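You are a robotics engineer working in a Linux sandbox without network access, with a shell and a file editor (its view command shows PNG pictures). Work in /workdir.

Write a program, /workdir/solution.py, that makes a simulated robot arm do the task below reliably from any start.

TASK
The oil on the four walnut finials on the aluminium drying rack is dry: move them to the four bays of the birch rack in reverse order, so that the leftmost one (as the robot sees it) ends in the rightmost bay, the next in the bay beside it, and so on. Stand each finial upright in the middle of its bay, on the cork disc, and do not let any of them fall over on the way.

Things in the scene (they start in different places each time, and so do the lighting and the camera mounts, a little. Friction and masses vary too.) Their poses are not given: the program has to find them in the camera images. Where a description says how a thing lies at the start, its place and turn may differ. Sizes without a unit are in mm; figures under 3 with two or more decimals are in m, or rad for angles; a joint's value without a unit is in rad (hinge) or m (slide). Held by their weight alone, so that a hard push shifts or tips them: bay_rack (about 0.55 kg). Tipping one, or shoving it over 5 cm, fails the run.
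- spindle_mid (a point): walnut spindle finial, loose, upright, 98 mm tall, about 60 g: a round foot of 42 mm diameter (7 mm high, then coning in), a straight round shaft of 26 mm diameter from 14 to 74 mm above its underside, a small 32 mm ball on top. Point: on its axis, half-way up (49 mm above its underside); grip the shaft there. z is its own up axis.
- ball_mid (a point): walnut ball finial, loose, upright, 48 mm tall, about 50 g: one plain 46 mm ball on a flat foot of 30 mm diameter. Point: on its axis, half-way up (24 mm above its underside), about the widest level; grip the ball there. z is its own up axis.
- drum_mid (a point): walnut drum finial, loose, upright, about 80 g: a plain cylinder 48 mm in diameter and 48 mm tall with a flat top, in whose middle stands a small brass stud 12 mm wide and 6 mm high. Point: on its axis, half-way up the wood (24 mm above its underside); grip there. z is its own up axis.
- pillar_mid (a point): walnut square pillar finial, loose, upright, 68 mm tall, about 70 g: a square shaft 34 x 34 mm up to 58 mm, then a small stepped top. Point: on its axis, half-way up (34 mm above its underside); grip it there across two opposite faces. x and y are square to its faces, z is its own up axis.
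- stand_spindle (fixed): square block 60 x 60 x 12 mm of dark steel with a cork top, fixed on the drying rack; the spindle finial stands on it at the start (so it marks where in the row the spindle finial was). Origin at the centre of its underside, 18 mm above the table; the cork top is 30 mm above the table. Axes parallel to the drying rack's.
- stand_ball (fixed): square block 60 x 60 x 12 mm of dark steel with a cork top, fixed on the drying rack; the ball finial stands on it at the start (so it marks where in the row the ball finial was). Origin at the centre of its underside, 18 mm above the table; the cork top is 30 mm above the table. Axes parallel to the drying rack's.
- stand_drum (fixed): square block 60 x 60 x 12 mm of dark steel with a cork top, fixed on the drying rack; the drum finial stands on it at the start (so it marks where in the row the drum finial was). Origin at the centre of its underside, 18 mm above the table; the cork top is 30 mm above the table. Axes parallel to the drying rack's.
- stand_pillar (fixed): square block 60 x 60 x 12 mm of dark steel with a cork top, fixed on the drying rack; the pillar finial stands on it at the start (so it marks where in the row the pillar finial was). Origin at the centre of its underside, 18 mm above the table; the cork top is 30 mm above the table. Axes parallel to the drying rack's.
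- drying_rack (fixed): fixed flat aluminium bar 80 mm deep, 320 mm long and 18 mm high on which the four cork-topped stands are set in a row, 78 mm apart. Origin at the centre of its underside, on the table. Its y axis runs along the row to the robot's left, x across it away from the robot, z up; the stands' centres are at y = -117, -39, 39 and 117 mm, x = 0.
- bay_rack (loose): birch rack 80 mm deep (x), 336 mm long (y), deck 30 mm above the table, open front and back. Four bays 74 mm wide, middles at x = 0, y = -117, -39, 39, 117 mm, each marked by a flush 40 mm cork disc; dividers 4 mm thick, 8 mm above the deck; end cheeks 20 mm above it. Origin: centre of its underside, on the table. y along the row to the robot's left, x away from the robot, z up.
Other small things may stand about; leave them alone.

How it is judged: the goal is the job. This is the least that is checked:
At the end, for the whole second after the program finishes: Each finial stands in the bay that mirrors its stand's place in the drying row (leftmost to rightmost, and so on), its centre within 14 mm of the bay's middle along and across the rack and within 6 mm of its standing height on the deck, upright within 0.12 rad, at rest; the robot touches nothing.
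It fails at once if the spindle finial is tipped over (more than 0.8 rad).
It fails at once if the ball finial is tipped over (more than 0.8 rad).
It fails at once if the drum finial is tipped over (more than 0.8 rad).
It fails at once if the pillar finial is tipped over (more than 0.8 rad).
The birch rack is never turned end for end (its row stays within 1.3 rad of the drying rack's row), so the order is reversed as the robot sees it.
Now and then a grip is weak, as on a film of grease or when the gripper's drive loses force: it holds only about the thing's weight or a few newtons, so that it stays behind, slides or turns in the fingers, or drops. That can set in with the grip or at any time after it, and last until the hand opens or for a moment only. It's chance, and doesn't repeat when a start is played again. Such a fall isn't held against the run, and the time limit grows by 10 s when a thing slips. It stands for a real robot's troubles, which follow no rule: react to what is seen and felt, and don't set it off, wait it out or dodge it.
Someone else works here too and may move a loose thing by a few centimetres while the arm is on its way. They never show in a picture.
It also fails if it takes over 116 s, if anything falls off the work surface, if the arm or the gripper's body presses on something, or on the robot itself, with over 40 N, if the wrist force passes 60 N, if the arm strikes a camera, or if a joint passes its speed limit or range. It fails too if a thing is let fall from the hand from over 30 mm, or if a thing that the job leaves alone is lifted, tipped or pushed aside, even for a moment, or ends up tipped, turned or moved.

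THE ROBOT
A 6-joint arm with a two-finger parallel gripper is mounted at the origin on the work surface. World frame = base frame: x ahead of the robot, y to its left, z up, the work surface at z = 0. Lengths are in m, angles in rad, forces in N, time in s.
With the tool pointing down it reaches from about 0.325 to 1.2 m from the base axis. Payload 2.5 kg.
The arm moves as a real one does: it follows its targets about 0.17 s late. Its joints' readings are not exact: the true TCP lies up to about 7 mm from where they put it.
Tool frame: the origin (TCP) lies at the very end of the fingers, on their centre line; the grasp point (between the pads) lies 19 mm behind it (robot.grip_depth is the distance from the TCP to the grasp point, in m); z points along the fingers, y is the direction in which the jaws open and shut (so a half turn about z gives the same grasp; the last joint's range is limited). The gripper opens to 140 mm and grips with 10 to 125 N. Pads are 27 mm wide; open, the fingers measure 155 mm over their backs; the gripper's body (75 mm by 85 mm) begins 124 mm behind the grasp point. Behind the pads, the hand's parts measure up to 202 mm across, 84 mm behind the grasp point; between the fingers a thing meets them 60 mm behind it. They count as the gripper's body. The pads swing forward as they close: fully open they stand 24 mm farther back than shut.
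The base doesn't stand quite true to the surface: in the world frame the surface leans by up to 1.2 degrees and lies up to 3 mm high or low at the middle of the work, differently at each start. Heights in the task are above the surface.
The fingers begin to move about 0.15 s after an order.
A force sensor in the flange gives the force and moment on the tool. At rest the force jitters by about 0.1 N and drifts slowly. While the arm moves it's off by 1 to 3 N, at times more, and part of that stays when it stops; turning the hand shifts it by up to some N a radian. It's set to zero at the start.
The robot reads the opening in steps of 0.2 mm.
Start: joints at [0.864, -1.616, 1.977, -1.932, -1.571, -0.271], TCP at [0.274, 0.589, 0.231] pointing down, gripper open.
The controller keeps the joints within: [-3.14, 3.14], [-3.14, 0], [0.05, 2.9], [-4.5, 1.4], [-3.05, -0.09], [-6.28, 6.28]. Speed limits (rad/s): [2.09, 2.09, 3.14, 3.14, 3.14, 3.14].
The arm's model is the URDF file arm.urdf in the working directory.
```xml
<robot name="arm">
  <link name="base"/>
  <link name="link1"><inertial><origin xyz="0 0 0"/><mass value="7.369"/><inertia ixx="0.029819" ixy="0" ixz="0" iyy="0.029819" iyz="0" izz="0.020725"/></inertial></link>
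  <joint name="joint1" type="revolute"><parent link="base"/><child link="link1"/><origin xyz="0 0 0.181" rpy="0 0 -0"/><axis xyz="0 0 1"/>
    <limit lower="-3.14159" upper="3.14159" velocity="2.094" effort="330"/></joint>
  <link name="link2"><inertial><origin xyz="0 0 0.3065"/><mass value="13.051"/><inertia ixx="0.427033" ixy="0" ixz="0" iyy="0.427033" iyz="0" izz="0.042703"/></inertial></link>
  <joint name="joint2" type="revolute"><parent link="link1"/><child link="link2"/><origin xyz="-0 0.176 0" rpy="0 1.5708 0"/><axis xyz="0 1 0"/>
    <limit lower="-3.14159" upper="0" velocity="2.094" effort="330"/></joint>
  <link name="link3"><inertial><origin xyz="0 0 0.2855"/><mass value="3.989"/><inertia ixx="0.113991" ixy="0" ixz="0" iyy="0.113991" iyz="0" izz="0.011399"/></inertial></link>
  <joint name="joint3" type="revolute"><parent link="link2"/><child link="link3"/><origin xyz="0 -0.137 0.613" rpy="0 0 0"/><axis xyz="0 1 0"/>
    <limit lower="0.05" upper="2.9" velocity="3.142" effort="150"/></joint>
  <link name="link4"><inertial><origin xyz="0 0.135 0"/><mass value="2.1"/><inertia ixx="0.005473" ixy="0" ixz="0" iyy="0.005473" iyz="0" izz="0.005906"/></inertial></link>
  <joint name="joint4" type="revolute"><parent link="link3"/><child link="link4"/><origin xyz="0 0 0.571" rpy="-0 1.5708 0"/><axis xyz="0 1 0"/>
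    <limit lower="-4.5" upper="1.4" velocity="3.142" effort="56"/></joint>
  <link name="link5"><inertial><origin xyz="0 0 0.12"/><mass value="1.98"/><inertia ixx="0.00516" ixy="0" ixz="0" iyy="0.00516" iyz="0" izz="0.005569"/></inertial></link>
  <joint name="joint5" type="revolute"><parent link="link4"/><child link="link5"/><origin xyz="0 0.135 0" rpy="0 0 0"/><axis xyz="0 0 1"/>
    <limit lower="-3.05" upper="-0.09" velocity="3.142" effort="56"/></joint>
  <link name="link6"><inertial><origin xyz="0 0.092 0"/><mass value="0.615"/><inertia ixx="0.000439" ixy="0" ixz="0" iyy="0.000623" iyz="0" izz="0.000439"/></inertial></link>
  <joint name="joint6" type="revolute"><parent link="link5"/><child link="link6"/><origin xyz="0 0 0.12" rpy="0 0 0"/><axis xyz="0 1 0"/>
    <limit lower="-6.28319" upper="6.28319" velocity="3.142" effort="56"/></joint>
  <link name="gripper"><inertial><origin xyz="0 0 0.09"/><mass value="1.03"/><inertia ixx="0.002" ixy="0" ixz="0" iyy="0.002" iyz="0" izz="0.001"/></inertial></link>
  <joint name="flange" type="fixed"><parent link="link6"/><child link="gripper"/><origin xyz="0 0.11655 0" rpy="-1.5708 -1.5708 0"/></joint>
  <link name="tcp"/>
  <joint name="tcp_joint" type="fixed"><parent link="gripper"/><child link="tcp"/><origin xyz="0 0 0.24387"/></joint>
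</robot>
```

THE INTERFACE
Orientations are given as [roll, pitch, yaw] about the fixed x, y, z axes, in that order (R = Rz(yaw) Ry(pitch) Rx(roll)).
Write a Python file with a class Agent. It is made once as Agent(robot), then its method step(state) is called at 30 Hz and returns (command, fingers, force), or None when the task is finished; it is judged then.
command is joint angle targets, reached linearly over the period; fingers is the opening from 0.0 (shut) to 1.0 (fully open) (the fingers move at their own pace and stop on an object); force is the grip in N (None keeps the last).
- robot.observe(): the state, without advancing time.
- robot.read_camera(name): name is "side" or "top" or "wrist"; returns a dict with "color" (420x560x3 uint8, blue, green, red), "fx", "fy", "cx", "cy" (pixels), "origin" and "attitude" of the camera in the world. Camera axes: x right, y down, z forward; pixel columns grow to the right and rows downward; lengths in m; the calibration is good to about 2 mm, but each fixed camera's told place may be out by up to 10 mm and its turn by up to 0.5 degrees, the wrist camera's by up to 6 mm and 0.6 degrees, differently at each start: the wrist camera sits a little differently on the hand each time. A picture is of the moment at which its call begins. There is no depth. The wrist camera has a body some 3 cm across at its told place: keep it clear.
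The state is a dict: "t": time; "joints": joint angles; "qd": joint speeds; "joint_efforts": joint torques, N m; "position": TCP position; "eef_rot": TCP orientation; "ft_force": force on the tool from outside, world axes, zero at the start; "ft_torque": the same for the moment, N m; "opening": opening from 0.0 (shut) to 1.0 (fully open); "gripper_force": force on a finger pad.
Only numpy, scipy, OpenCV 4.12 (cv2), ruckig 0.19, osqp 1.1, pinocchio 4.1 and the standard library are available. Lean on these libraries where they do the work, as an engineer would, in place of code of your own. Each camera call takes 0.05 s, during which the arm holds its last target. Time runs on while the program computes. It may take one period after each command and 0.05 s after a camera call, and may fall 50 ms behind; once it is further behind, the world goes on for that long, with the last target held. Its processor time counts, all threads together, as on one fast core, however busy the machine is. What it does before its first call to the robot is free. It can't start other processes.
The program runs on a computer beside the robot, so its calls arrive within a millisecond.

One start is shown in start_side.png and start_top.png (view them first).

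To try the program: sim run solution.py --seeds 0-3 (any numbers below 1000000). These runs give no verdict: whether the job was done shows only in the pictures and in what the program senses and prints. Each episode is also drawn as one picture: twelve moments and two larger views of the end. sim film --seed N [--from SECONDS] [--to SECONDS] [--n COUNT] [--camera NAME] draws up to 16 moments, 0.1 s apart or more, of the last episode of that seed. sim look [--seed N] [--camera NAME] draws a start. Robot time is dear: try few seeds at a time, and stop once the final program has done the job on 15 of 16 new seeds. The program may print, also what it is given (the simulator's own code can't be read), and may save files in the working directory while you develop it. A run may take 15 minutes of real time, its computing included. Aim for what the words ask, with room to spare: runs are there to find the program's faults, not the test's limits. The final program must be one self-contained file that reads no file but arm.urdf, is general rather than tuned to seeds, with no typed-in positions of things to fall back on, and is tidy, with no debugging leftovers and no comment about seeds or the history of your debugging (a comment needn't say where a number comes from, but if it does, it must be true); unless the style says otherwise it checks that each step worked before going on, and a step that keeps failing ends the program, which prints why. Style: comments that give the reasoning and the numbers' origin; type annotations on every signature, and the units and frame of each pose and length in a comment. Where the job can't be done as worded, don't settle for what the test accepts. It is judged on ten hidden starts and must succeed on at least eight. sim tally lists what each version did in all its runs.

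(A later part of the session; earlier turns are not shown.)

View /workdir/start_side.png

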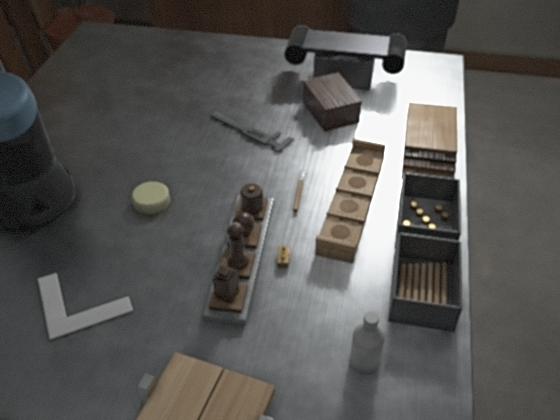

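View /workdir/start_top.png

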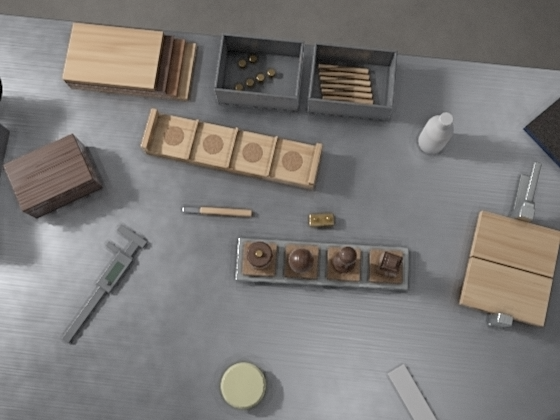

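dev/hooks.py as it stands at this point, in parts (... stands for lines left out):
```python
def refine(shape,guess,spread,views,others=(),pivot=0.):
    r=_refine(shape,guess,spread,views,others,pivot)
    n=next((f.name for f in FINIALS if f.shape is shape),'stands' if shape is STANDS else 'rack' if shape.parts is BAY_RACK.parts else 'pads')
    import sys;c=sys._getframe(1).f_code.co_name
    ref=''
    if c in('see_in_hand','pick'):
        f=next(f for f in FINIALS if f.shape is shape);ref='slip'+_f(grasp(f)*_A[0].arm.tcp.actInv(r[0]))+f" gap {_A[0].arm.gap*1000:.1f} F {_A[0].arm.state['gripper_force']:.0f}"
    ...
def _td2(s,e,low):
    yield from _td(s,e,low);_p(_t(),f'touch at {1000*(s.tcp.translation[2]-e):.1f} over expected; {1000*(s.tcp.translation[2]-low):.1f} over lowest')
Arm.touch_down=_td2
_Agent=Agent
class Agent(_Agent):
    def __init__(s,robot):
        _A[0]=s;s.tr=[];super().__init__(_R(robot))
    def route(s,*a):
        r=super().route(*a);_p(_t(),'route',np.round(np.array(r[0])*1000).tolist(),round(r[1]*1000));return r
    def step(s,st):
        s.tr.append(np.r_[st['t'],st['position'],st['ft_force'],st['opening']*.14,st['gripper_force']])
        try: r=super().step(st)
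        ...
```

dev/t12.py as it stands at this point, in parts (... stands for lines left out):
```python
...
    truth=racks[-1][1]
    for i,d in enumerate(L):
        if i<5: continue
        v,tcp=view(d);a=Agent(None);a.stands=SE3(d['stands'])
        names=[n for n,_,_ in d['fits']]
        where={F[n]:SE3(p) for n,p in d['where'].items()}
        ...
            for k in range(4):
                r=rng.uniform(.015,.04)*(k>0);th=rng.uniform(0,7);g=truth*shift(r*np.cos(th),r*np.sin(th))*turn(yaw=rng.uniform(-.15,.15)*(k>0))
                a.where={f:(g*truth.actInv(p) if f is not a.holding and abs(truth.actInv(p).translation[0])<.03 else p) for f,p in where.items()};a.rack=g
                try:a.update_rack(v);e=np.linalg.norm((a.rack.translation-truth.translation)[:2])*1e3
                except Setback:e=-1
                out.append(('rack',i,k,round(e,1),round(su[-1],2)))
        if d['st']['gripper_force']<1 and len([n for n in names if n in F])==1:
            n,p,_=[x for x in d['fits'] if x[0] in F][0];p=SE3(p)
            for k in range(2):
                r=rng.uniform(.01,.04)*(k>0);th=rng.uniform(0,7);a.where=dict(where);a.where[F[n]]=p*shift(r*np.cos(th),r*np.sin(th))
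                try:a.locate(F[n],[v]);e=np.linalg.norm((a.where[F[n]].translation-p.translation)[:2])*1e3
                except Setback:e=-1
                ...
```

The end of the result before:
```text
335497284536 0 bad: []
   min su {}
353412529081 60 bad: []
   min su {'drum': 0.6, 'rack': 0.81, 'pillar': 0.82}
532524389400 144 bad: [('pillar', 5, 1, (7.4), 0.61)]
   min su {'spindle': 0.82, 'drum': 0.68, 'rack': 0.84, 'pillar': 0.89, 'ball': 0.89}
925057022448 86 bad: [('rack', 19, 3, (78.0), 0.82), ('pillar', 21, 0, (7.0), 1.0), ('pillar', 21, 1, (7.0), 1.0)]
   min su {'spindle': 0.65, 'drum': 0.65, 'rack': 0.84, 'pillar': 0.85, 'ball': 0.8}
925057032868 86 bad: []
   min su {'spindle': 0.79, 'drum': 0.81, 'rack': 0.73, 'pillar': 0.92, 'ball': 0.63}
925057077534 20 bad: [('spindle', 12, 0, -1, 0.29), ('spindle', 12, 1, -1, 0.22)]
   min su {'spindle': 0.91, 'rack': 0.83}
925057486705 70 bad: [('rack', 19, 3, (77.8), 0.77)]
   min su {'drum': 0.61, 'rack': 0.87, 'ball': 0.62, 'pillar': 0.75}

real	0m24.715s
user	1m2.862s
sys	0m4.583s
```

```bash
cd /workdir; grep -n "#2[0-4] " data/r_*7022448.txt; python3 dev/ov.py 7022448 20 21 22 23
```

View /workdir/pics/m.png

```text
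26: 30.7 #20 fit_rack rack [410.2  21.3   0.4][ 0.2 -0.2 -4.4] sc 0.73 su 0.99
27: 30.7 #20 locate ball [407.1 -19.3  30.2][ 0.1 -0.1  1.4] sc 0.76 su 1.00
28: 32.1 #21 locate pillar [696.4 -17.6  37.8][ 0.1 -0.2  3.8] sc 0.47 su 0.66
29: 33.0 #22 locate pillar [695.7 -10.7  37.8][ 0.1 -0.2  6.1] sc 0.45 su 0.97
30: 33.6 #23 locate pillar [695.8 -10.9  37.8][ 0.1 -0.2  6.4] sc 0.49 su 0.82
31: 34.7 #24 locate pillar [695.8 -10.6  37.8][ 0.1 -0.2  6.2] sc 0.46 su 0.91
```

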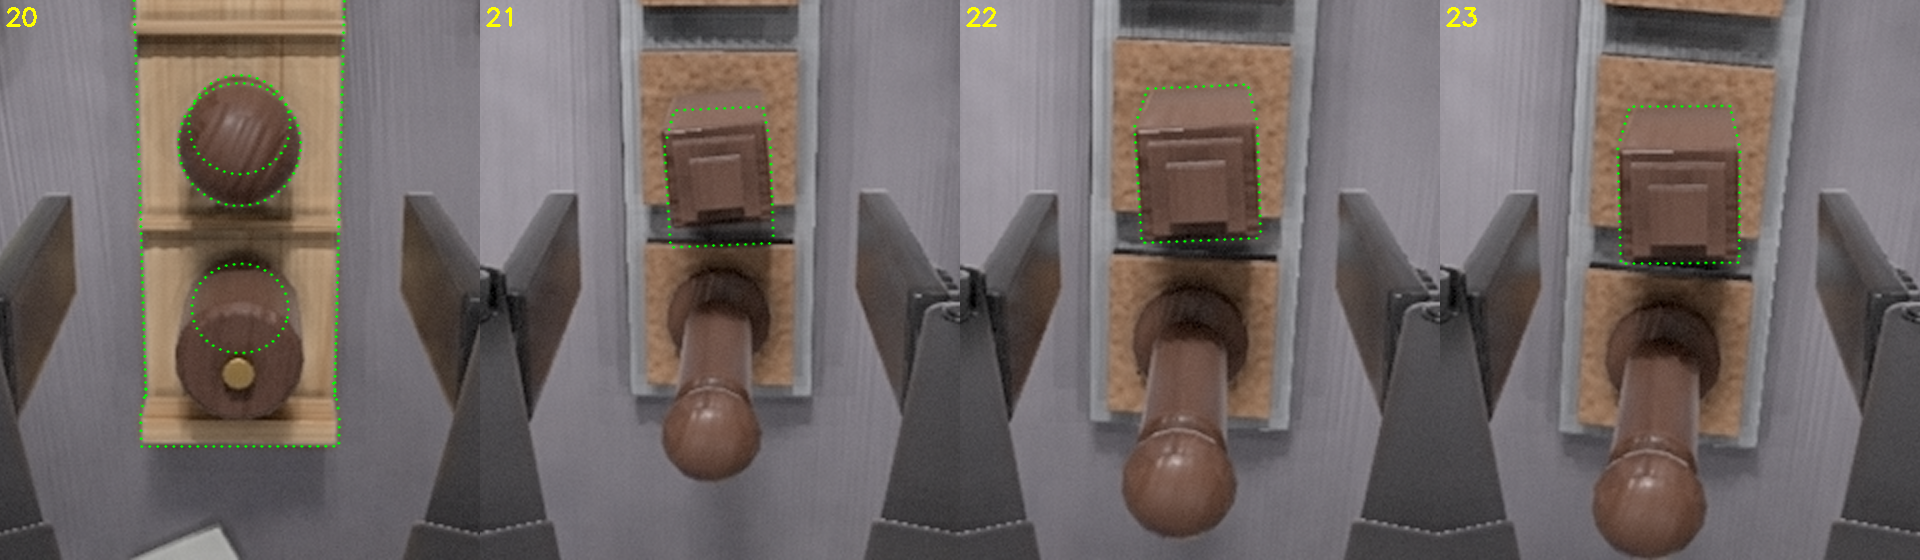

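```bash
cd /workdir; python3 - <<'E'
s=open('dev/part1.py').read()
s=s.replace('''    Hidden points count as a middling 0.3, so that hiding is neither sought nor shunned.
''','''    Hidden points count as a middling 0.3, so that hiding is neither sought nor shunned. Of two
    matches that look alike, as neighbouring bays do, the nearer wins (by 0.004 per 10 mm).
''')
s=s.replace("scores = np.hstack(steps).mean(axis=1)","scores = np.hstack(steps).mean(axis=1) - 0.4 * np.linalg.norm(offsets, axis=1)")
s=s.replace('''def rough_rack(''','''def quality(shape: Shape, pose: SE3, support: float, views: Sequence[View],
            others: Sequence[Array]) -> float:
    """One figure to rank rival fits by: the colour score at `pose` plus the edge `support`."""
    return search(shape, [pose], np.zeros((1, 3)), views, others)[1] + support


def rough_rack(''')
s=s.replace('''# ------------------------------------------------------------------------------------ vision''','''def hand_points(gap: float) -> Array:
    """Points (tool frame, m) over the hand's surface, for judging clearance."""
    tip = -pad_retreat(gap)
    fingers = [box((-half, 0, half), (s * (gap / 2 + out),), (tip - back,))
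               for s in (-1, 1) for half, outs, backs in (
                   (PAD_HALF_WIDTH, (0, PAD_THICKNESS), (0, 0.015, 0.030, 0.045)),
                   (0.020, (0, 0.018, 0.036), (0.060, 0.080, 0.100, 0.120)))
               for out in outs for back in backs]
    body = box((-0.043, 0, 0.043), (-0.063, -0.02, 0.02, 0.063), np.arange(-0.143, -0.40, -0.035))
    camera = box((0.06, 0.105), (-0.025, 0.025), (-0.20, -0.25))  # told place, 25 mm all round
    return np.vstack([*fingers, body, camera])


# ------------------------------------------------------------------------------------ vision''')
open('dev/part1.py','w').write(s)
E
cat > dev/part2.py <<'E'


# ------------------------------------------------------------------------------------ motion

PERIOD = 1 / 30  # s
GRIP_FORCE = 18.0  # N: over 20 times a finial's weight, yet light enough to yield in a knock
TRAVEL_SPEED = 0.45  # m/s, empty and above everything
NEAR_SPEED = 0.12  # m/s, beside things
CARRY_SPEED = 0.20  # m/s: a finial that lands at about 0.35 m/s has the energy to topple
TOUCH_SPEED = 0.008  # m/s: in spite of the arm's lag, contact then peaks below 15 N
TOUCH_FORCE = 4.5  # N: at such speeds the sensor wanders by 1 to 2 N
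BUMP_FORCE = 12.0  # N: well above the sensor's error in motion, well below the 40 N limit


class Setback(Exception):
    """A step did not work; it is worth looking again and retrying."""


class RackLost(Setback):
    """A rack could not be made out near its last place."""


class GiveUp(Exception):
    """The job cannot go on."""


class Arm:
    """Straight-line moves of the TCP, and the fingers."""

    def __init__(self) -> None:
        self.model = pin.buildModelFromUrdf("arm.urdf")
        self.data = self.model.createData()
        self.frame = self.model.getFrameId("tcp")
        self.state: dict[str, Any] = {}  # the latest from the robot
        self.joints = np.zeros(6)  # rad, commanded
        self.goal = SE3.Identity()  # of the TCP, commanded
        self.gap_goal = MAX_GAP  # m, commanded
        self.least_gap: float | None = None  # m, while holding: any closer and the thing is gone

    @property
    def tcp(self) -> SE3:
        """The TCP's pose by the joint readings."""
        return pose_of(self.state["position"], self.state["eef_rot"])

    @property
    def gap(self) -> float:
        """The measured distance between the pads (m)."""
        return self.state["opening"] * MAX_GAP

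    def solve(self, target: SE3, joints: Array) -> Array | None:
        """The joint angles near `joints` that put the TCP at `target`; None if out of range."""
        for _ in range(20):
            jacobian = pin.computeFrameJacobian(self.model, self.data, joints, self.frame, pin.LOCAL)
            pin.framesForwardKinematics(self.model, self.data, joints)
            error = pin.log6(self.data.oMf[self.frame].actInv(target)).vector
            if np.linalg.norm(error) < 1e-6:
                margin = np.minimum(joints - self.model.lowerPositionLimit,
                                    self.model.upperPositionLimit - joints)
                return joints if margin.min() > 0.05 else None
            joints = joints + np.clip(np.linalg.lstsq(jacobian, error)[0], -0.4, 0.4)
        return None

    def can_follow(self, targets: Sequence[SE3]) -> bool:
        """Whether the TCP can pass through `targets` with the wrist clear of base and table."""
        joints = self.joints
        for start, end in itertools.pairwise([self.goal, *targets]):
            for share in np.linspace(0.1, 1, 10):
                joints = self.solve(between(start, end, share), joints)
                if joints is None:
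                    return False
                wrist = np.array([self.data.oMi[i].translation for i in (4, 5, 6)])
                # Allowing some 0.07 m for the thickness of a link, 0.1 m for that of the base.
                if np.hypot(*wrist.T[:2]).min() < 0.24 or wrist[:, 2].min() < 0.20:
                    return False
        return True

    def hold(self, seconds: float = PERIOD) -> Steps:
        """Keep the present targets, watching that a held finial stays held."""
        for _ in range(round(seconds / PERIOD)):
            yield self.joints, self.gap_goal / MAX_GAP, GRIP_FORCE
            if self.least_gap is not None and self.gap < self.least_gap:
                self.least_gap = None
                raise Setback("it slipped out of the fingers")

    def aim(self, target: SE3) -> Steps:
        """Command the TCP to `target`: in one period, or more if a joint would go too fast."""
        joints = self.solve(target, self.joints)
        if joints is None:
            raise GiveUp("the arm cannot reach where it has to go")
        periods = np.max(np.abs(joints - self.joints) / (0.7 * PERIOD * self.model.velocityLimit))
        self.goal = target
        for self.joints in np.linspace(self.joints, joints, int(periods) + 2)[1:]:
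            yield from self.hold()

    def move(self, target: SE3, speed: float, settle: bool = True) -> Steps:
        """Take the TCP straight to `target` at up to `speed` (m/s); back off from a bump."""
        start, rest_force = self.goal, self.state["ft_force"]
        travel = target.translation - start.translation
        swing = np.linalg.norm(pin.log3(start.rotation.T @ target.rotation))
        # Two synchronised axes, distance (m) and angle (rad), share one jerk-limited profile.
        wish, profile = ruckig.InputParameter(2), ruckig.Trajectory(2)
        wish.target_position = [np.linalg.norm(travel) + 1e-6, swing]
        wish.max_velocity = [speed, 1.2]
        wish.max_acceleration = [max(3 * speed, 0.6), 3.5]
        wish.max_jerk = [8.0, 25.0]
        wish.synchronization = ruckig.Synchronization.Phase
        ruckig.Ruckig(2).calculate(wish, profile)
        for time in np.arange(PERIOD, profile.duration + PERIOD, PERIOD):
            share = profile.at_time(min(time, profile.duration))[0][0] / wish.target_position[0]
            yield from self.aim(between(start, target, share))
            yield from self.guard(rest_force, travel)
        for _ in range(30 if settle else 0):
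            if self.arrived():
                break
            yield from self.hold()
            yield from self.guard(rest_force, travel)

    def guard(self, rest_force: Array, travel: Array) -> Steps:
        """On a bump, pull the target back along `travel` (m) to 3 mm short of the lagging arm."""
        force = self.state["ft_force"]
        # A force that eases, as on lifting from a contact, is no bump.
        if np.linalg.norm(force) > np.linalg.norm(rest_force) + BUMP_FORCE:
            yield from self.aim(shift(*(-0.003 * travel / (np.linalg.norm(travel) + 1e-9))) * self.tcp)
            yield from self.hold(0.3)
            raise Setback("the hand bumped into something")

    def arrived(self) -> bool:
        """Whether the arm is within 0.4 mm and 0.002 rad of its target."""
        error = self.goal.actInv(self.tcp)
        return (np.linalg.norm(error.translation) < 0.0004
                and np.linalg.norm(pin.log3(error.rotation)) < 0.002)

    def rise_to(self, z: float, speed: float, settle: bool = False) -> Steps:
        """Go straight up until the TCP is at least at height `z` (m)."""
        if z > self.goal.translation[2] + 0.001:
            yield from self.move(at_height(self.goal, z), speed, settle)

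    def touch_down(self, expected: float, lowest: float) -> Steps:
        """Creep down until contact, which is `expected` at that TCP height (m), or to `lowest`.

        All the way is felt, since what is held may slide at any time and so touch early.
        """
        forces = [self.state["ft_force"][2]]
        while (z := self.goal.translation[2]) > lowest:
            speed = TOUCH_SPEED * (1 if z < expected + 0.006 else 2)
            yield from self.aim(shift(z=-speed * PERIOD) * self.goal)
            forces.append(self.state["ft_force"][2])
            # Compared with the last half second, so that drift is not taken for contact.
            if forces[-1] - np.median(forces[-15:]) > TOUCH_FORCE:
                yield from self.aim(at_height(self.goal, self.tcp.translation[2]))
                break
        yield from self.hold(0.2)

    def fingers(self, gap: float) -> Steps:
        """Move the pads to `gap` (m) and wait until they are there or stopped by something."""
        self.gap_goal, self.least_gap = gap, None
        gaps = []
        for _ in range(75):
            yield from self.hold()
            gaps.append(self.gap)
            # They start 0.15 s late, so standing still means nothing in the first 0.3 s.
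            if abs(self.gap - gap) < 0.001 or (len(gaps) > 9 and np.ptp(gaps[-4:]) < 0.0003):
                return

    def grip(self, width: float) -> Steps:
        """Close on a thing about `width` (m) wide, and from then on watch for its loss."""
        yield from self.fingers(0.0)
        if abs(self.gap - width) > 0.008:
            raise Setback(f"the fingers closed to {1000 * self.gap:.0f} mm")
        self.least_gap = self.gap - 0.007  # the step from the spindle's knob to its shaft is 6 mm


# --------------------------------------------------------------------------------------- job

# The tool's frame in a finial's or rack's: pointing down, jaws along x (across the row, where
# the racks are open), the wrist camera on the +y side.
TOOL_DOWN = turn(roll=np.pi, yaw=np.pi / 2)
SURVEY_HEIGHT = 0.28  # m, TCP: the wrist camera then sees a whole rack
FIND_HEIGHT = 0.20  # m, TCP: the wrist camera then sees about 0.15 m all round
TRAVEL_HEIGHT = DECK + SPINDLE.height + 0.025  # m, TCP: the tips clear the tallest finial
SWING_HEIGHT = 0.23  # m, TCP: a held finial clears the others however it is turned
CLUTTER_HEIGHT = 0.08  # m: assumed for whatever stands away from the racks
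CARRY_LIFT = CHEEK + 0.010  # m from the deck to a carried foot: clears the whole birch rack
FINGER_ROOM = 0.018  # m between each open pad and the finial
PLACED_WITHIN = 0.007  # m from the bay's middle: half of what the task allows
UPRIGHT = np.cos(0.3)  # a finial's axis is at least this near vertical if it stands
MIN_SCORE = 0.33  # of `search`: just above the 0.3 of a thing that is wholly hidden
MIN_SUPPORT = 0.5  # of `refine`: true fits were seen to reach 0.6 or more, false ones about 0.3
MIN_RACK_SUPPORT = 0.7  # higher, since the long sides alone give about 0.6
ATTEMPTS = 5  # per finial
FIXED = 1e-4  # the spread of a coordinate that a fit must leave alone


def upright_at(position: Array, rack: SE3, yaw: float = 0.0) -> SE3:
    """A pose at `position` (m), level with `rack` and turned by `yaw` (rad) against it."""
    return SE3(rack.rotation, position) * turn(yaw=yaw)


def grasp(finial: Finial) -> SE3:
    """The TCP's pose for gripping the standing `finial`, in the finial's frame."""
    return shift(z=finial.tip_height - pad_retreat(finial.width)) * TOOL_DOWN


def spins(finial: Finial, pose: SE3) -> list[SE3]:
    """`pose`, turned about its z axis every way that makes `finial` look different."""
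    yaws = np.linspace(-np.pi / 4, np.pi / 4, 8, endpoint=False) if finial is PILLAR else [0.0]
    return [pose * turn(yaw=yaw) for yaw in yaws]


class Scene:
    """Where everything is, as last seen."""

    def __init__(self) -> None:
        self.stands = SE3.Identity()  # the drying rack
        self.rack = SE3.Identity()  # the birch rack
        self.where: dict[Finial, SE3] = {}
        self.bay: dict[Finial, int] = {}  # the index in ROW of the bay each finial belongs in

    def finial_parts(self, without: Finial | None = None) -> list[Array]:
        """The finials' convex parts (m)."""
        return [part for finial, pose in self.where.items() if finial is not without
                for part in placed(finial.shape, pose)]

    def bay_pose(self, finial: Finial) -> SE3:
        """The pose in which `finial` should end."""
        return self.rack * shift(0, ROW[self.bay[finial]], DECK)

    def stands_up(self, finial: Finial) -> bool:
        """Whether `finial` is upright."""
        return self.where[finial].rotation[2, 2] > UPRIGHT

    def in_bay(self, finial: Finial) -> bool:
        """Whether `finial` is upright in the middle of its bay."""
        error = self.bay_pose(finial).actInv(self.where[finial])
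        return np.linalg.norm(error.translation) < PLACED_WITHIN and error.rotation[2, 2] > 0.995

    # Seeing

    def fit_rack(self, shape: Shape, guess: SE3, views: Sequence[View], level_known: bool) -> SE3:
        """The pose of a rack that is within 50 mm and 0.2 rad of `guess`."""
        others = self.finial_parts()
        # The table may be 3 mm off level and lean 0.02 rad, and the arm err by 7 mm.
        height, lean = (FIXED, FIXED) if level_known else (0.008, 0.01)
        spread = (0.005, 0.005, height, lean, lean, 0.03)
        pose, _ = search(shape, [guess * turn(yaw=a) for a in np.linspace(-0.2, 0.2, 11)],
                         grid(0.05, 0.05, 0, step=0.004), views, others, spacing=14.0)
        pose, _ = refine(shape, pose, spread, views, others)
        # The long sides dominate that fit but say nothing about the place along the row, so scan
        # along it, starting from the old place and leaving that only for a clearly better one.
        pose = pose * shift(y=pose.actInv(guess).translation[1])
        _, unmoved_score = search(shape, [pose], np.zeros((1, 3)), views, others)
        along = np.outer(np.arange(-0.05, 0.05, 0.001), pose.rotation[:, 1])
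        moved, score = search(shape, [pose], along, views, others)
        pose, support = refine(shape, moved if score > unmoved_score + 0.01 else pose, spread,
                               views, others)
        if support < MIN_RACK_SUPPORT:
            raise RackLost("a rack is not where it was seen before")
        return pose

    def identify(self, views: Sequence[View]) -> None:
        """Tell which finial is on which stand, and so in which bay each belongs."""
        found = [[search(f.shape, spins(f, self.stands * shift(0, y, DECK)),
                         grid(0.024, 0.018, 0, step=0.002), views) for f in FINIALS] for y in ROW]
        scores = np.array([[score for _, score in row] for row in found])
        for stand, kind in zip(*linear_sum_assignment(scores, maximize=True)):
            self.where[FINIALS[kind]] = found[stand][kind][0]
            self.bay[FINIALS[kind]] = len(ROW) - 1 - stand

    def update_rack(self, view: View, held: Finial | None = None) -> None:
        """See where the birch rack is now: someone may have moved it, with what stands on it."""
        before = self.rack
        standing = {finial: before.actInv(pose) for finial, pose in self.where.items()
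                    if finial is not held and np.all(
                        np.abs(before.actInv(pose).translation - DECK * UP) < (0.04, 0.168, 0.004))}
        # The shadow around a finial would pass for a disc, so only empty bays' discs are sought.
        discs = [disc for disc, y in zip(BAY_RACK.marks, ROW)
                 if all(abs(pose.translation[1] - y) > 0.04 for pose in standing.values())]
        self.rack = self.fit_rack(replace(BAY_RACK, marks=discs), before, [view], level_known=True)
        self.where.update({finial: self.rack * pose for finial, pose in standing.items()})

    def locate(self, finial: Finial, views: Sequence[View]) -> None:
        """See where `finial` stands now, within 45 mm of where it stood."""
        shape, before, others = finial.shape, self.where[finial], self.finial_parts(without=finial)
        rough, _ = search(shape, spins(finial, before), grid(0.045, 0.045, 0, step=0.0025),
                          views, others)
        spread = (0.004, 0.004, FIXED, FIXED, FIXED, 0.2 if finial is PILLAR else FIXED)
        fits = [refine(shape, guess, spread, views, others) for guess in (before, rough)]
        pose, support = max(fits, key=lambda fit: quality(shape, *fit, views, others))
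        if support < MIN_SUPPORT or quality(shape, pose, 0.0, views, others) < MIN_SCORE:
            raise Setback("it does not stand where it was seen before")
        if abs(self.floor_at(pose.translation) - pose.translation[2]) > 0.010:
            raise Setback("it has left what it stood on")
        self.where[finial] = pose

    def strays(self, finial: Finial, view: View) -> list[Array]:
        """The pixels of walnut patches that could be `finial`, nearest its last place first."""
        mask = (view.maps["walnut"] > 0.5) & view.clear_of(self.finial_parts(without=finial))
        mask = cv2.morphologyEx(mask.astype(np.uint8), cv2.MORPH_OPEN, np.ones((5, 5), np.uint8))
        _, _, stats, centres = cv2.connectedComponentsWithStats(mask)
        areas = stats[:, cv2.CC_STAT_AREA] * (view.pose.translation[2] / view.focal[0]) ** 2
        last = view.project(self.where[finial].translation)
        # From any side a finial covers 1200 to 4000 mm2; part of it may be hidden.
        return sorted(centres[(areas > 0.0004) & (areas < 0.006)],
                      key=lambda pixel: np.linalg.norm(pixel - last))

    def locate_anyhow(self, finial: Finial, views: Sequence[View]) -> bool:
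        """Look for `finial` in any attitude, anywhere in `views`; return whether it is there."""
        shape, others, middle = finial.shape, self.finial_parts(without=finial), finial.height / 2
        level = upright_at(np.zeros(3), self.stands)
        # Standing; resting on the rim of its foot; flat on its side; propped foot-high.
        families = [spins(finial, level)] + [
            [level * turn(yaw=heading) * turn(roll=tilt)
             for heading in np.linspace(0, 2 * np.pi, 24, endpoint=False)]
            for tilt in (1.2, 1.57, 1.9)]
        spread = (0.005, 0.005, 0.005, 0.1, 0.1, 0.15 if finial is PILLAR else FIXED)
        fits = []
        for view, pixel in [(v, p) for v in views for p in self.strays(finial, v)[:1]]:
            # Its middle lies near the ray through the patch, 15 to 85 mm above the table.
            centre = view.on_level(pixel, self.stands.translation[2] + 0.05)
            ray = (view.pose.translation - centre) / (view.pose.translation - centre)[2]
            offsets = (grid(0.009, 0.009, 0, step=0.003)[:, None]
                       + np.outer(np.linspace(-0.035, 0.035, 8), ray)).reshape(-1, 3)
            for family in families:
                guesses = [shift(*centre) * attitude * shift(z=-middle) for attitude in family]
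                rough, _ = search(shape, guesses, offsets, views, others, spacing=9.0)
                pose, support = refine(shape, rough, spread, views, others, pivot=middle)
                fits.append((quality(shape, pose, support, views, others), pose))
            if max(fit[0] for fit in fits) > 1.3:
                break
        best, pose = max(fits, key=lambda fit: fit[0], default=(0.0, level))
        if best < 1.05:  # true fits were seen to reach 1.2 or more
            return False
        self.where[finial] = pose
        if self.stands_up(finial):
            centre = apply(pose, middle * UP)
            self.where[finial] = upright_at(np.r_[centre[:2], self.floor_at(centre)], self.stands)
            self.locate(finial, views)
        return True

    # Planning

    def ground(self, points: Array, margin: float = 0.0) -> Array:
        """The height (m) of the table or the racks' tops under `points` (n, 3; m); the racks
        are taken `margin` (m) wider all round."""
        x, y, z = np.abs(apply(self.rack.inverse(), points * (1, 1, 0))).T
        table = (self.rack.translation[2] + self.stands.translation[2]) / 2
        heights = np.full(len(points), table)
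        for rack, half_x, half_y in ((self.rack, 0.04, 0.168), (self.stands, 0.04, 0.16)):
            x, y, z = apply(rack.inverse(), points).T
            inside = (np.abs(x) < half_x + margin) & (np.abs(y) < half_y + margin)
            heights[inside] = (points[:, 2] - z + DECK)[inside]
        return heights

    def floor_at(self, point: Array) -> float:
        """The height (m) of the surface that a finial at `point` (m) would stand on."""
        return float(self.ground(point[None])[0])

    def near_racks(self, points: Array) -> Array:
        """Which `points` (n, 3; m) are over the racks or between them, where nothing tall stands."""
        corners = np.vstack([apply(rack, box((-0.07, 0.07), (-0.2, 0.2), (0,)))
                             for rack in (self.rack, self.stands)])
        sides = ConvexHull(corners[:, :2]).equations
        return np.all(points[:, :2] @ sides[:, :2].T + sides[:, 2] < 0, axis=1)

    def clearance(self, points: Array, finial: Finial) -> float:
        """The least height (m) of `points` (m) above the table, racks and the other finials."""
        margin = 0.003  # m: how well their places are known
        heights = self.ground(points, margin)
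        x, y, _ = np.abs(apply(self.rack.inverse(), points)).T
        on_rack = (x < 0.04 + margin) & (y < 0.168 + margin)
        divider = np.minimum(y, np.abs(y - 0.078)) < 0.002 + margin
        heights += on_rack * np.where(y > 0.154 - margin, CHEEK, 0.008 * divider)
        for part in self.finial_parts(without=finial):
            low, high = part.min(axis=0) - 2 * margin, part.max(axis=0) + 2 * margin
            over = np.all((points[:, :2] > low[:2]) & (points[:, :2] < high[:2]), axis=1)
            heights[over] = np.maximum(heights[over], high[2])
        return float(np.min(points[:, 2] - heights))

    def risk(self, points: Array) -> float:
        """How deep (m) `points` (m) dip into the unmeasured clutter away from the racks."""
        return float(np.max(CLUTTER_HEIGHT - points[~self.near_racks(points), 2], initial=0.0))

    def choose_grip(self, finial: Finial) -> float:
        """Turn the standing `finial`'s frame so that the hand has room around it, as squarely to
        the row as may be. Returns how far (m) to open the fingers."""
        pose = self.where[finial]
        square = -pin.rpy.matrixToRpy(self.stands.actInv(pose).rotation)[2]
        if finial is PILLAR:
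            yaws = sorted(np.arange(-2, 3) * np.pi / 2, key=lambda yaw: abs(yaw - square))[:2]
        else:
            yaws = square + np.array([0, 1, -1, 2, -2, 3, -3, 4]) * np.pi / 8
        for room, yaw in itertools.product((FINGER_ROOM, 0.010, 0.005), yaws):
            gap = finial.width + 2 * room
            hand = np.vstack([hand_points(gap), hand_points(finial.width)])
            if self.clearance(apply(pose * turn(yaw=yaw) * grasp(finial), hand), finial) > 0.002:
                self.where[finial] = pose * turn(yaw=yaw)
                return gap
        raise GiveUp(f"there is no room for the fingers beside the {finial.name} finial")

    def route(self, finial: Finial) -> tuple[list[Array], float]:
        """Corners (x, y; m) of the way to the bay, and the height (m) for the foot along it.

        A finial that drops should land low and on no other, so the way leads between the two
        rows where there is room, and over other finials only where there is not.
        """
        start, end = self.where[finial].translation[:2], self.bay_pose(finial).translation[:2]
        side = np.sign(self.stands.actInv(self.rack).translation[0])
        out, back = side * self.stands.rotation[:2, 0], -side * self.rack.rotation[:2, 0]
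        jaw = (finial.width + PAD_THICKNESS) / 2 * out
        circles = ((0, finial.radius), (jaw, PAD_HALF_WIDTH), (-jaw, PAD_HALF_WIDTH))
        lowest = max(self.stands.translation[2], self.rack.translation[2]) + DECK + CARRY_LIFT
        if not self.near_racks(self.where[finial].translation[None])[0]:
            lowest = TRAVEL_HEIGHT
        options = []
        for leave, enter in itertools.product((0.0, 0.05, 0.065, 0.08), repeat=2):
            corners = [start, start + leave * out, end + enter * back, end]
            path = np.vstack([np.linspace(a, b, 30) for a, b in itertools.pairwise(corners)])
            height = lowest
            for other, pose in self.where.items():
                centre = apply(pose, other.height / 2 * UP)
                reach = other.radius if self.stands_up(other) else other.height / 2 + 0.01
                room = min(np.linalg.norm(path + offset - centre[:2], axis=1).min() - radius
                           for offset, radius in circles)
                if other is not finial and room < reach + 0.010:
                    height = max(height, centre[2] + other.height / 2 + 0.020)
            length = np.linalg.norm(np.diff(path, axis=0), axis=1).sum()
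            options.append((5 * height + length, corners[1:], height))  # height weighs most
        return min(options, key=lambda option: option[0])[1:]

    def righting_plans(self, finial: Finial) -> list[tuple[SE3, SE3, float]]:
        """Ways to stand the fallen `finial` up, best first: (grip, spot, gap).

        `grip` is the TCP's pose in the finial's frame, `spot` where to stand it, `gap` (m) how far
        to open. The jaws' axis is level, and the turn about it is shared out: the hand leans one
        way to take the finial and the other way to stand it, so its body never comes low.
        """
        pose = self.where[finial]
        # Spin the frame so that its x axis, the jaws', is level and the tilt about it positive.
        spin = np.arctan2(-pose.rotation[2, 0], pose.rotation[2, 1])
        pose = pose * turn(yaw=np.pi / 2 * round(spin / (np.pi / 2)) if finial is PILLAR else spin)
        self.where[finial] = pose
        tilt = np.arccos(pose.rotation[2, 2])
        free = [self.stands * shift(0, y, DECK) for y in ROW]
        sites = [site for site in [self.bay_pose(finial), *free]
                 if all(other is finial or np.linalg.norm(site.actInv(p).translation[:2]) > 0.06
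                        for other, p in self.where.items())]
        shut = hand_points(finial.width)
        plans = []
        for lean, flip in itertools.product((0.5, 0.8, 0.95, 1.1), (0.0, np.pi)):
            if abs(tilt - lean) > 1.0 or (finial is SPINDLE and lean < 0.7):  # pads miss the knob
                continue
            # The deepest grip, with the widest opening, that leaves the fingers room.
            for depth, room in itertools.product((0.019, 0.014, 0.009, 0.005), (0.014, 0.009, 0.005)):
                grip = (shift(z=finial.height / 2) * turn(roll=-lean) * turn(yaw=flip)
                        * shift(z=-depth) * TOOL_DOWN)
                gap = finial.width + 2 * room
                hand = np.vstack([shut, hand_points(gap)])
                taking = apply(pose * grip, hand)
                if self.clearance(taking, finial) > 0.002:
                    break
            else:
                continue
            for site, yaw in itertools.product(sites, np.linspace(-np.pi, np.pi, 12, endpoint=False)):
                spot = site * turn(yaw=yaw)
                standing = apply(spot * grip, hand)
                if self.clearance(standing, finial) > 0.003:
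                    swing = np.linalg.norm(pin.log3(TOOL_DOWN.rotation.T @ (spot * grip).rotation))
                    # Safety first, then the bay over a stand, a firm grip and a short swing.
                    cost = (self.risk(taking) + self.risk(standing) + 0.01 * (site is not sites[0])
                            - depth - room + 0.01 * abs(lean - tilt / 2) + 0.002 * swing)
                    plans.append((cost, (grip, spot, gap)))
        return [plan for _, plan in sorted(plans, key=lambda plan: plan[0])]


class Agent:
    """The job, written as one generator that yields a command each control period."""

    def __init__(self, robot: Any) -> None:
        self.robot = robot
        self.arm = Arm()
        self.scene = Scene()
        self.mount_fix = SE3.Identity()  # tool frame: from the told to the true wrist camera
        self.home = SE3.Identity()  # the TCP at the start, out of the top camera's way
        self.held: SE3 | None = None  # tool frame: the finial in the fingers, if there is one
        self.taken_from = SE3.Identity()  # where that finial was when gripped
        self.job = self.run()

    def step(self, state: dict[str, Any]) -> Command | None:
        """One control period."""
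        self.arm.state = state
        return next(self.job, None)

    def run(self) -> Steps:
        """Survey, move every finial that is not in its bay, and inspect, until all are."""
        arm, scene = self.arm, self.scene
        arm.joints, arm.goal, self.home = np.array(arm.state["joints"]), arm.tcp, arm.tcp
        try:
            yield from self.survey()
            for _ in range(3):
                # From right to left: the wrist camera looks to the left, so it always has an
                # empty bay's disc or the end cheek ahead to place the rack by.
                for finial in sorted(FINIALS, key=scene.bay.get):
                    yield from self.transfer(finial)
                yield from self.inspect()
                if all(scene.in_bay(finial) for finial in FINIALS):
                    print("Done: all four finials stand in their bays.")
                    return
            raise GiveUp("the inspection keeps finding finials out of place")
        except (GiveUp, Setback) as reason:
            print(f"Stopped: {reason}.")

    # Looking

    def picture(self, name: str = "wrist") -> View:
        """Take a picture. The arm must be at rest for the wrist camera."""
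        tcp, gap = self.arm.tcp, self.arm.gap
        shot = self.robot.read_camera(name)
        view = View(colour_maps(shot["color"]), np.array([shot["fx"], shot["fy"]]),
                    np.array([shot["cx"], shot["cy"]]), pose_of(shot["origin"], shot["attitude"]),
                    [apply(tcp, part) for part in pads(gap) + linkages(gap)])
        if name == "wrist":
            view.pose = tcp * self.mount_fix * tcp.inverse() * view.pose
        return view

    def view_of_rack(self, rack: SE3, aside: float = 0.0) -> Steps:
        """Fetch a picture of a whole rack, from `aside` (m) along its x axis."""
        # 30 mm along the row centres the rack in the picture of the offset, tilted camera.
        yield from self.arm.move(rack * shift(aside, 0.03, SURVEY_HEIGHT) * TOOL_DOWN, TRAVEL_SPEED)
        return self.picture()

    def survey(self) -> Steps:
        """Find both racks, calibrate the wrist camera and tell which finial stands where."""
        scene = self.scene
        views, tcps = [self.picture()], [self.arm.tcp]
        top = self.picture("top")
        stands, stands_score = rough_rack(STANDS, top)
        rack, rack_score = rough_rack(BAY_RACK, top, placed(STANDS, stands))
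        if min(stands_score, rack_score) < MIN_SCORE:
            raise GiveUp("the top camera does not show both racks")
        yield from self.arm.rise_to(SURVEY_HEIGHT, TRAVEL_SPEED)
        for pose, aside in ((rack, 0.0), (stands, -0.06), (stands, 0.06)):
            views.append((yield from self.view_of_rack(pose, aside)))
            tcps.append(self.arm.tcp)

        self.mount_fix, support = mount_error(views, tcps[0].actInv(views[0].pose))
        if support < MIN_SUPPORT:
            raise GiveUp("the finger pads cannot be made out in the wrist pictures")
        for view, tcp in zip(views, tcps):
            view.pose = tcp * self.mount_fix * tcp.inverse() * view.pose
        scene.rack = scene.fit_rack(BAY_RACK, rack, views[1:2], level_known=False)
        scene.stands = scene.fit_rack(STANDS, stands, views[2:], level_known=False)
        scene.identify(views[2:])

    def see_in_hand(self, finial: Finial, view: View) -> bool:
        """Update `self.held`; return whether the finial has slipped since it was last seen.

        Between flat pads it slides along them with its weight and turns about the jaws' axis.
        """
        tcp, shape, pivot = self.arm.tcp, finial.shape, shift(z=finial.contact)
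        before = tcp * self.held
        spread = (0.001, 0.0005, 0.004, FIXED if finial is BALL else 0.05, FIXED, FIXED)
        pose, support = refine(shape, before, spread, [view], pivot=finial.contact)
        if support < 0.8:
            tilts = [0.0] if finial is BALL else np.linspace(-0.6, 0.6, 13)  # a ball's doesn't show
            rough, _ = search(shape, [before * pivot * turn(roll=a) * pivot.inverse() for a in tilts],
                              np.outer(np.arange(0.004, -0.045, -0.002), UP), [view])
            other, other_support = refine(shape, rough, spread, [view], pivot=finial.contact)
            if other_support > support + 0.15:
                pose, support = other, other_support
        change = (before * pivot).actInv(pose * pivot)
        # Changes below 5 mm and 0.08 rad are within the fit's own scatter.
        slipped = support > MIN_SUPPORT and (np.linalg.norm(change.translation) > 0.005
                                             or np.linalg.norm(pin.log3(change.rotation)) > 0.08)
        self.scene.where[finial] = pose if slipped else before
        self.held = tcp.actInv(self.scene.where[finial])
        return slipped

    def find(self, finial: Finial) -> Steps:
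        """Find `finial` in any attitude: near its last place, else where the top camera sees it."""
        arm, scene = self.arm, self.scene
        yield from arm.rise_to(FIND_HEIGHT, CARRY_SPEED)
        arm.gap_goal = MAX_GAP
        if (yield from self.look_around(finial, scene.where[finial].translation)):
            return
        yield from arm.rise_to(SURVEY_HEIGHT, TRAVEL_SPEED)
        yield from arm.move(at_height(self.home, SURVEY_HEIGHT), TRAVEL_SPEED)
        top = self.picture("top")
        for pixel in scene.strays(finial, top)[:2]:
            if (yield from self.look_around(finial, top.on_level(pixel, DECK))):
                return
        raise Setback("it is nowhere to be seen")

    def look_around(self, finial: Finial, point: Array) -> Steps:
        """Look for `finial` around `point` (m) from two sides; returns whether it is there."""
        above = upright_at(np.r_[point[:2], FIND_HEIGHT], self.scene.stands)
        views = []
        for aside in (-0.05, 0.05):
            yield from self.arm.move(above * shift(aside, -0.02) * TOOL_DOWN, TRAVEL_SPEED)
            views.append(self.picture())
        return self.scene.locate_anyhow(finial, views)

    def inspect(self) -> Steps:
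        """Look at the birch rack and every finial on it afresh."""
        view = yield from self.view_of_rack(self.scene.rack)
        self.scene.update_rack(view)
        for finial in FINIALS:
            try:
                self.scene.locate(finial, [view])
            except Setback:
                yield from self.find(finial)

    # Handling

    def transfer(self, finial: Finial) -> Steps:
        """Bring `finial` to its bay, finding it anew after each setback."""
        scene, setback = self.scene, None
        for _ in range(ATTEMPTS):
            try:
                if setback:
                    yield from self.let_go(finial)
                    yield from self.find(finial)
                if isinstance(setback, RackLost):
                    scene.update_rack((yield from self.view_of_rack(scene.rack)))
                setback = None
                if not scene.stands_up(finial):
                    yield from self.stand_up(finial)
                    yield from self.find(finial)
                if scene.stands_up(finial) and not scene.in_bay(finial):
                    yield from self.pick(finial)
                    yield from self.carry(finial)
                    yield from self.place(finial)
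                if scene.in_bay(finial):
                    return
            except Setback as reason:
                print(f"{self.arm.state['t']:.1f} s, {finial.name}: {reason}.")
                setback = reason
        yield from self.let_go(finial)
        raise GiveUp(f"the {finial.name} finial is not in its bay after {ATTEMPTS} attempts")

    def let_go(self, finial: Finial) -> Steps:
        """Free the hand after a setback. What it still holds goes back to where it came from."""
        arm = self.arm
        if self.held is not None:
            self.scene.where[finial] = arm.tcp * self.held
        if arm.least_gap is not None:
            back = self.taken_from * self.held.inverse()
            if np.linalg.norm((back.translation - arm.goal.translation)[:2]) > 0.015:
                yield from arm.rise_to(SWING_HEIGHT, CARRY_SPEED)
                yield from arm.move(at_height(back, SWING_HEIGHT), CARRY_SPEED)
                yield from arm.move(shift(z=CARRY_LIFT) * back, NEAR_SPEED)
            yield from self.set_down(finial, self.taken_from.translation[2])
            self.scene.where[finial] = self.taken_from
        self.held = None
        if arm.gap_goal == 0:
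            yield from arm.fingers(finial.width + 0.020)
        yield from self.withdraw()

    def withdraw(self) -> Steps:
        """Draw the open hand back along its fingers, then up clear of all finials."""
        arm = self.arm
        if arm.goal.rotation[2, 2] > -UPRIGHT and arm.goal.translation[2] < TRAVEL_HEIGHT:
            yield from arm.move(arm.goal * shift(z=-0.06), NEAR_SPEED, settle=False)
        yield from arm.rise_to(TRAVEL_HEIGHT, CARRY_SPEED, settle=True)

    def pick(self, finial: Finial) -> Steps:
        """Grip the standing `finial` and lift it just clear."""
        arm, scene = self.arm, self.scene
        arm.gap_goal = scene.choose_grip(finial)
        yield from arm.move(at_height(scene.where[finial] * grasp(finial), TRAVEL_HEIGHT), TRAVEL_SPEED)
        # It may be moved while the hand is on its way, so look before each stretch: from above
        # all finials, with the tips just above this one, and with the pads beside it.
        scene.locate(finial, [self.picture()])
        arm.gap_goal = scene.choose_grip(finial)
        for rise in (finial.height + 0.010 - finial.tip_height, 0.0):
            for _ in range(3):
                yield from arm.move(scene.where[finial] * shift(z=rise) * grasp(finial), NEAR_SPEED)
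                scene.locate(finial, [self.picture()])
                wanted = scene.where[finial] * shift(z=rise) * grasp(finial)
                if np.linalg.norm(wanted.translation - arm.goal.translation) < 0.002:
                    break
        yield from arm.grip(finial.width)
        # Closing has centred it, and it still stands: its look now is the mark for later slips.
        self.taken_from, _ = refine(finial.shape, arm.tcp * grasp(finial).inverse(),
                                    (0.001, 0.003, FIXED, FIXED, FIXED, FIXED), [self.picture()],
                                    scene.finial_parts(without=finial))
        self.held = arm.tcp.actInv(self.taken_from)
        yield from arm.move(shift(z=CARRY_LIFT) * arm.goal, NEAR_SPEED)
        if self.see_in_hand(finial, self.picture()):
            raise Setback("it slid in the fingers")

    def carry(self, finial: Finial) -> Steps:
        """Take the held `finial` to above its bay, making up for any slip seen at a corner."""
        arm, scene = self.arm, self.scene
        corners, height = scene.route(finial)
        for corner in corners:
            foot = scene.where[finial].translation
            if np.linalg.norm(corner - foot[:2]) < 0.01:
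                continue
            if height - foot[2] > 0.005:
                yield from arm.move(shift(z=height - foot[2]) * arm.goal, NEAR_SPEED)
            yield from arm.move(upright_at(np.r_[corner, height], scene.rack) * self.held.inverse(),
                                CARRY_SPEED)
            if corner is not corners[-1]:
                self.see_in_hand(finial, self.picture())

    def set_down(self, finial: Finial, floor: float) -> Steps:
        """Lower the held `finial` by feel until its frame's origin is at height `floor` (m)."""
        above_foot = -(self.arm.goal.rotation @ self.held.translation)[2]
        # In a weak grip it slides up unfelt, so go on to 6 mm below the usual grip height:
        # the tips are still clear of the surface there, and the finial must be on it.
        usual = min(above_foot, grasp(finial).translation[2])
        yield from self.arm.touch_down(floor + above_foot, floor + usual - 0.006)

    def place(self, finial: Finial) -> Steps:
        """Stand the held `finial` in its bay, let go and see where it stands."""
        arm, scene = self.arm, self.scene
        for _ in range(3):
            view = self.picture()
            self.see_in_hand(finial, view)
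            scene.update_rack(view, finial)
            # Aiming the finial, not the hand, undoes any turn it has made in the fingers.
            bay = scene.bay_pose(finial)
            height = bay.actInv(scene.where[finial]).translation[2]
            yield from arm.move(bay * shift(z=height) * self.held.inverse(), NEAR_SPEED)
            if height > CARRY_LIFT + 0.010:
                yield from arm.move(bay * shift(z=CARRY_LIFT) * self.held.inverse(), NEAR_SPEED)
            yield from self.set_down(finial, bay.translation[2])
            # Before letting go, make sure that the rack was not moved during the descent.
            scene.where[finial] = arm.tcp * self.held
            scene.update_rack(self.picture(), finial)
            error = scene.bay_pose(finial).actInv(scene.where[finial]).translation
            if np.linalg.norm(error[:2]) < 0.005:
                break
            yield from arm.move(shift(z=CARRY_LIFT) * arm.goal, NEAR_SPEED)
        else:
            raise RackLost("its bay keeps moving")
        yield from arm.fingers(finial.width + 2 * FINGER_ROOM)
        self.held, scene.where[finial] = None, scene.bay_pose(finial)
        yield from self.withdraw()
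        view = self.picture()
        scene.update_rack(view)
        scene.locate(finial, [view])

    def stand_up(self, finial: Finial) -> Steps:
        """Take the fallen `finial` and stand it in its bay or on a free stand."""
        arm, scene = self.arm, self.scene
        level = upright_at(np.zeros(3), scene.stands) * TOOL_DOWN
        for grip, spot, gap in scene.righting_plans(finial)[:150]:
            take, stand = scene.where[finial] * grip, spot * grip
            before, over = take * shift(z=-0.06), at_height(stand, SWING_HEIGHT)
            done = shift(*over.translation) * level
            if arm.can_follow([at_height(before, SWING_HEIGHT), before, take,
                               at_height(take, SWING_HEIGHT), over, stand, over, done]):
                break
        else:
            raise GiveUp(f"the {finial.name} finial lies where the hand cannot stand it up")
        arm.gap_goal = gap
        yield from arm.move(at_height(before, SWING_HEIGHT), TRAVEL_SPEED, settle=False)
        yield from arm.move(before, CARRY_SPEED)
        # It may have rolled on meanwhile.
        seen, support = refine(finial.shape, scene.where[finial], (0.003,) * 3 + (0.02,) * 3,
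                               [self.picture()], scene.finial_parts(without=finial))
        if support < 0.35:
            raise Setback("it does not lie where it was seen before")
        yield from arm.move(take, NEAR_SPEED / 2)
        yield from arm.grip(finial.width)
        self.held, self.taken_from = grip.inverse(), scene.where[finial]
        yield from arm.rise_to(SWING_HEIGHT, CARRY_SPEED)
        yield from arm.move(over, CARRY_SPEED)
        yield from arm.move(shift(z=0.020) * stand, CARRY_SPEED)
        yield from arm.touch_down(stand.translation[2], stand.translation[2] - 0.008)
        yield from arm.fingers(gap)
        self.held, scene.where[finial] = None, spot
        yield from self.withdraw()
        yield from arm.rise_to(SWING_HEIGHT, CARRY_SPEED)
        yield from arm.move(done, TRAVEL_SPEED, settle=False)
E
python3 - <<'E'
s=open('dev/part1.py').read()
s=s.replace("linear_sum_assignment\n","linear_sum_assignment\nfrom scipy.spatial import ConvexHull\n",1)
s=s.replace('''def apply(pose''','''def between(start: SE3, end: SE3, share: float) -> SE3:
    """The pose `share` (0..1) of the way along a straight line, turning about one axis."""
    swing = pin.log3(start.rotation.T @ end.rotation)
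    return SE3(start.rotation @ pin.exp3(share * swing),
               start.translation + share * (end.translation - start.translation))


def apply(pose''')
open('dev/part1.py','w').write(s)
s=open('dev/part2.py').read()
s=s.replace("        x, y, z = np.abs(apply(self.rack.inverse(), points * (1, 1, 0))).T\n","")
open('dev/part2.py','w').write(s)
s=open('dev/hooks.py').read()
s=s.replace("a.where","a.scene.where").replace("a.rack.","a.scene.rack.").replace("a.stands.","a.scene.stands.").replace("s.bay","s.scene.bay").replace("s.where","s.scene.where")
s=s.replace('''    def route(s,*a):
        r=super().route(*a);_p(_t(),'route',np.round(np.array(r[0])*1000).tolist(),round(r[1]*1000));return r
''','')
s=s.replace("_Agent=Agent",'''_ro=Scene.route
def _ro2(s,*a):
    r=_ro(s,*a);_p(_t(),'route',np.round(np.array(r[0])*1000).tolist(),round(r[1]*1000));return r
Scene.route=_ro2
_rp=Scene.righting_plans
def _rp2(s,f):
    r=_rp(s,f);_p(_t(),'plans',len(r),_f(s.where[f]),*([_f(r[0][0]),_f(r[0][1]),r[0][2]] if r else []));return r
Scene.righting_plans=_rp2
_q=quality
def quality(*a):
    r=_q(*a)
    import sys
    if sys._getframe(1).f_code.co_name=='locate_anyhow':_p('      q',round(r,2))
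    return r
_Agent=Agent''')
s=s.replace("c=sys._getframe(1).f_code.co_name\n","c=sys._getframe(1).f_code.co_name\n")
open('dev/hooks.py','w').write(s)
s=open('dev/t12.py').read()
s=s.replace("a=Agent(None);","a=Scene();a.holding=None;a.rack=SE3(d['rack']);").replace("a.update_rack(v)","a.update_rack(v,a.holding)").replace("a.where=dict(where);","a.where=dict(where);a.rack=truth;")
s=s.replace("len([n for n in names if n in F])==1","len({n for n in names if n in F})==1 and len(names)<5").replace("if x[0] in F][0]","if x[0] in F][-1]")
open('dev/t12.py','w').write(s)
E
cat dev/part1.py dev/part2.py > solution.py; python3 dev/t12.py | sed 's/np.float64//g'
cat > dev/t13.py <<'E'
import sys,time;sys.path.insert(0,'dev')
from ov import *
F={f.name:f for f in FINIALS}
L=load('7077534');d=L[14];a=Scene();a.rack=SE3(d['rack']);a.stands=SE3(d['stands']);a.where={F[n]:SE3(p) for n,p in d['where'].items()};a.bay={SPINDLE:0}
t=time.time();print(a.locate_anyhow(SPINDLE,[view(L[i])[0] for i in (13,14)]),time.time()-t,a.where[SPINDLE])
t=time.time();P=a.righting_plans(SPINDLE);print(len(P),time.time()-t)
for g,s,gap in P[:3]:print((a.where[SPINDLE]*g).rotation[:,2].round(2),(s*g).rotation[:,2].round(2),s.translation,gap)
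E
python3 dev/t13.py
```

```text
335497284536 0 bad: []
   min su {}
353412529081 60 bad: []
   min su {'drum': 0.6, 'pillar': 0.83, 'rack': 0.81}
532524389400 144 bad: []
   min su {'pillar': 0.91, 'drum': 0.69, 'rack': 0.84, 'ball': 0.89, 'spindle': 0.82}
925057022448 86 bad: [('rack', 19, 3, (78.0), 0.82), ('pillar', 21, 0, (7.0), 1.0), ('pillar', 21, 1, (7.0), 1.0)]
   min su {'pillar': 0.85, 'drum': 0.65, 'rack': 0.84, 'ball': 0.8, 'spindle': 0.66}
925057032868 86 bad: []
   min su {'pillar': 0.92, 'drum': 0.81, 'rack': 0.73, 'ball': 0.63, 'spindle': 0.79}
925057077534 22 bad: [('spindle', 12, 0, -1, 0.29), ('spindle', 12, 1, -1, 0.22), ('spindle', 14, 0, -1, 0.6), ('spindle', 14, 1, -1, 0.52)]
   min su {'spindle': 0.91, 'rack': 0.83}
925057486705 70 bad: [('rack', 19, 3, (77.8), 0.77)]
   min su {'ball': 0.62, 'drum': 0.61, 'pillar': 0.75, 'rack': 0.87}
True 0.46694254875183105   R =
  0.994148 0.00601943   -0.10786
 -0.106425   0.225909  -0.968317
 0.0185378    0.97413   0.225228
  p =  0.443472 -0.167983 0.0506229

34 0.06076788902282715
[ 0.03  0.24 -0.97] [-0.09 -0.88 -0.46] [ 0.44399456 -0.18429546  0.03192877] 0.059
[ 0.03  0.24 -0.97] [ 0.09  0.89 -0.45] [ 0.44399456 -0.18429546  0.03192877] 0.059
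[ 0.03  0.24 -0.97] [-0.36  0.82 -0.45] [ 0.44399456 -0.18429546  0.03192877] 0.059
```

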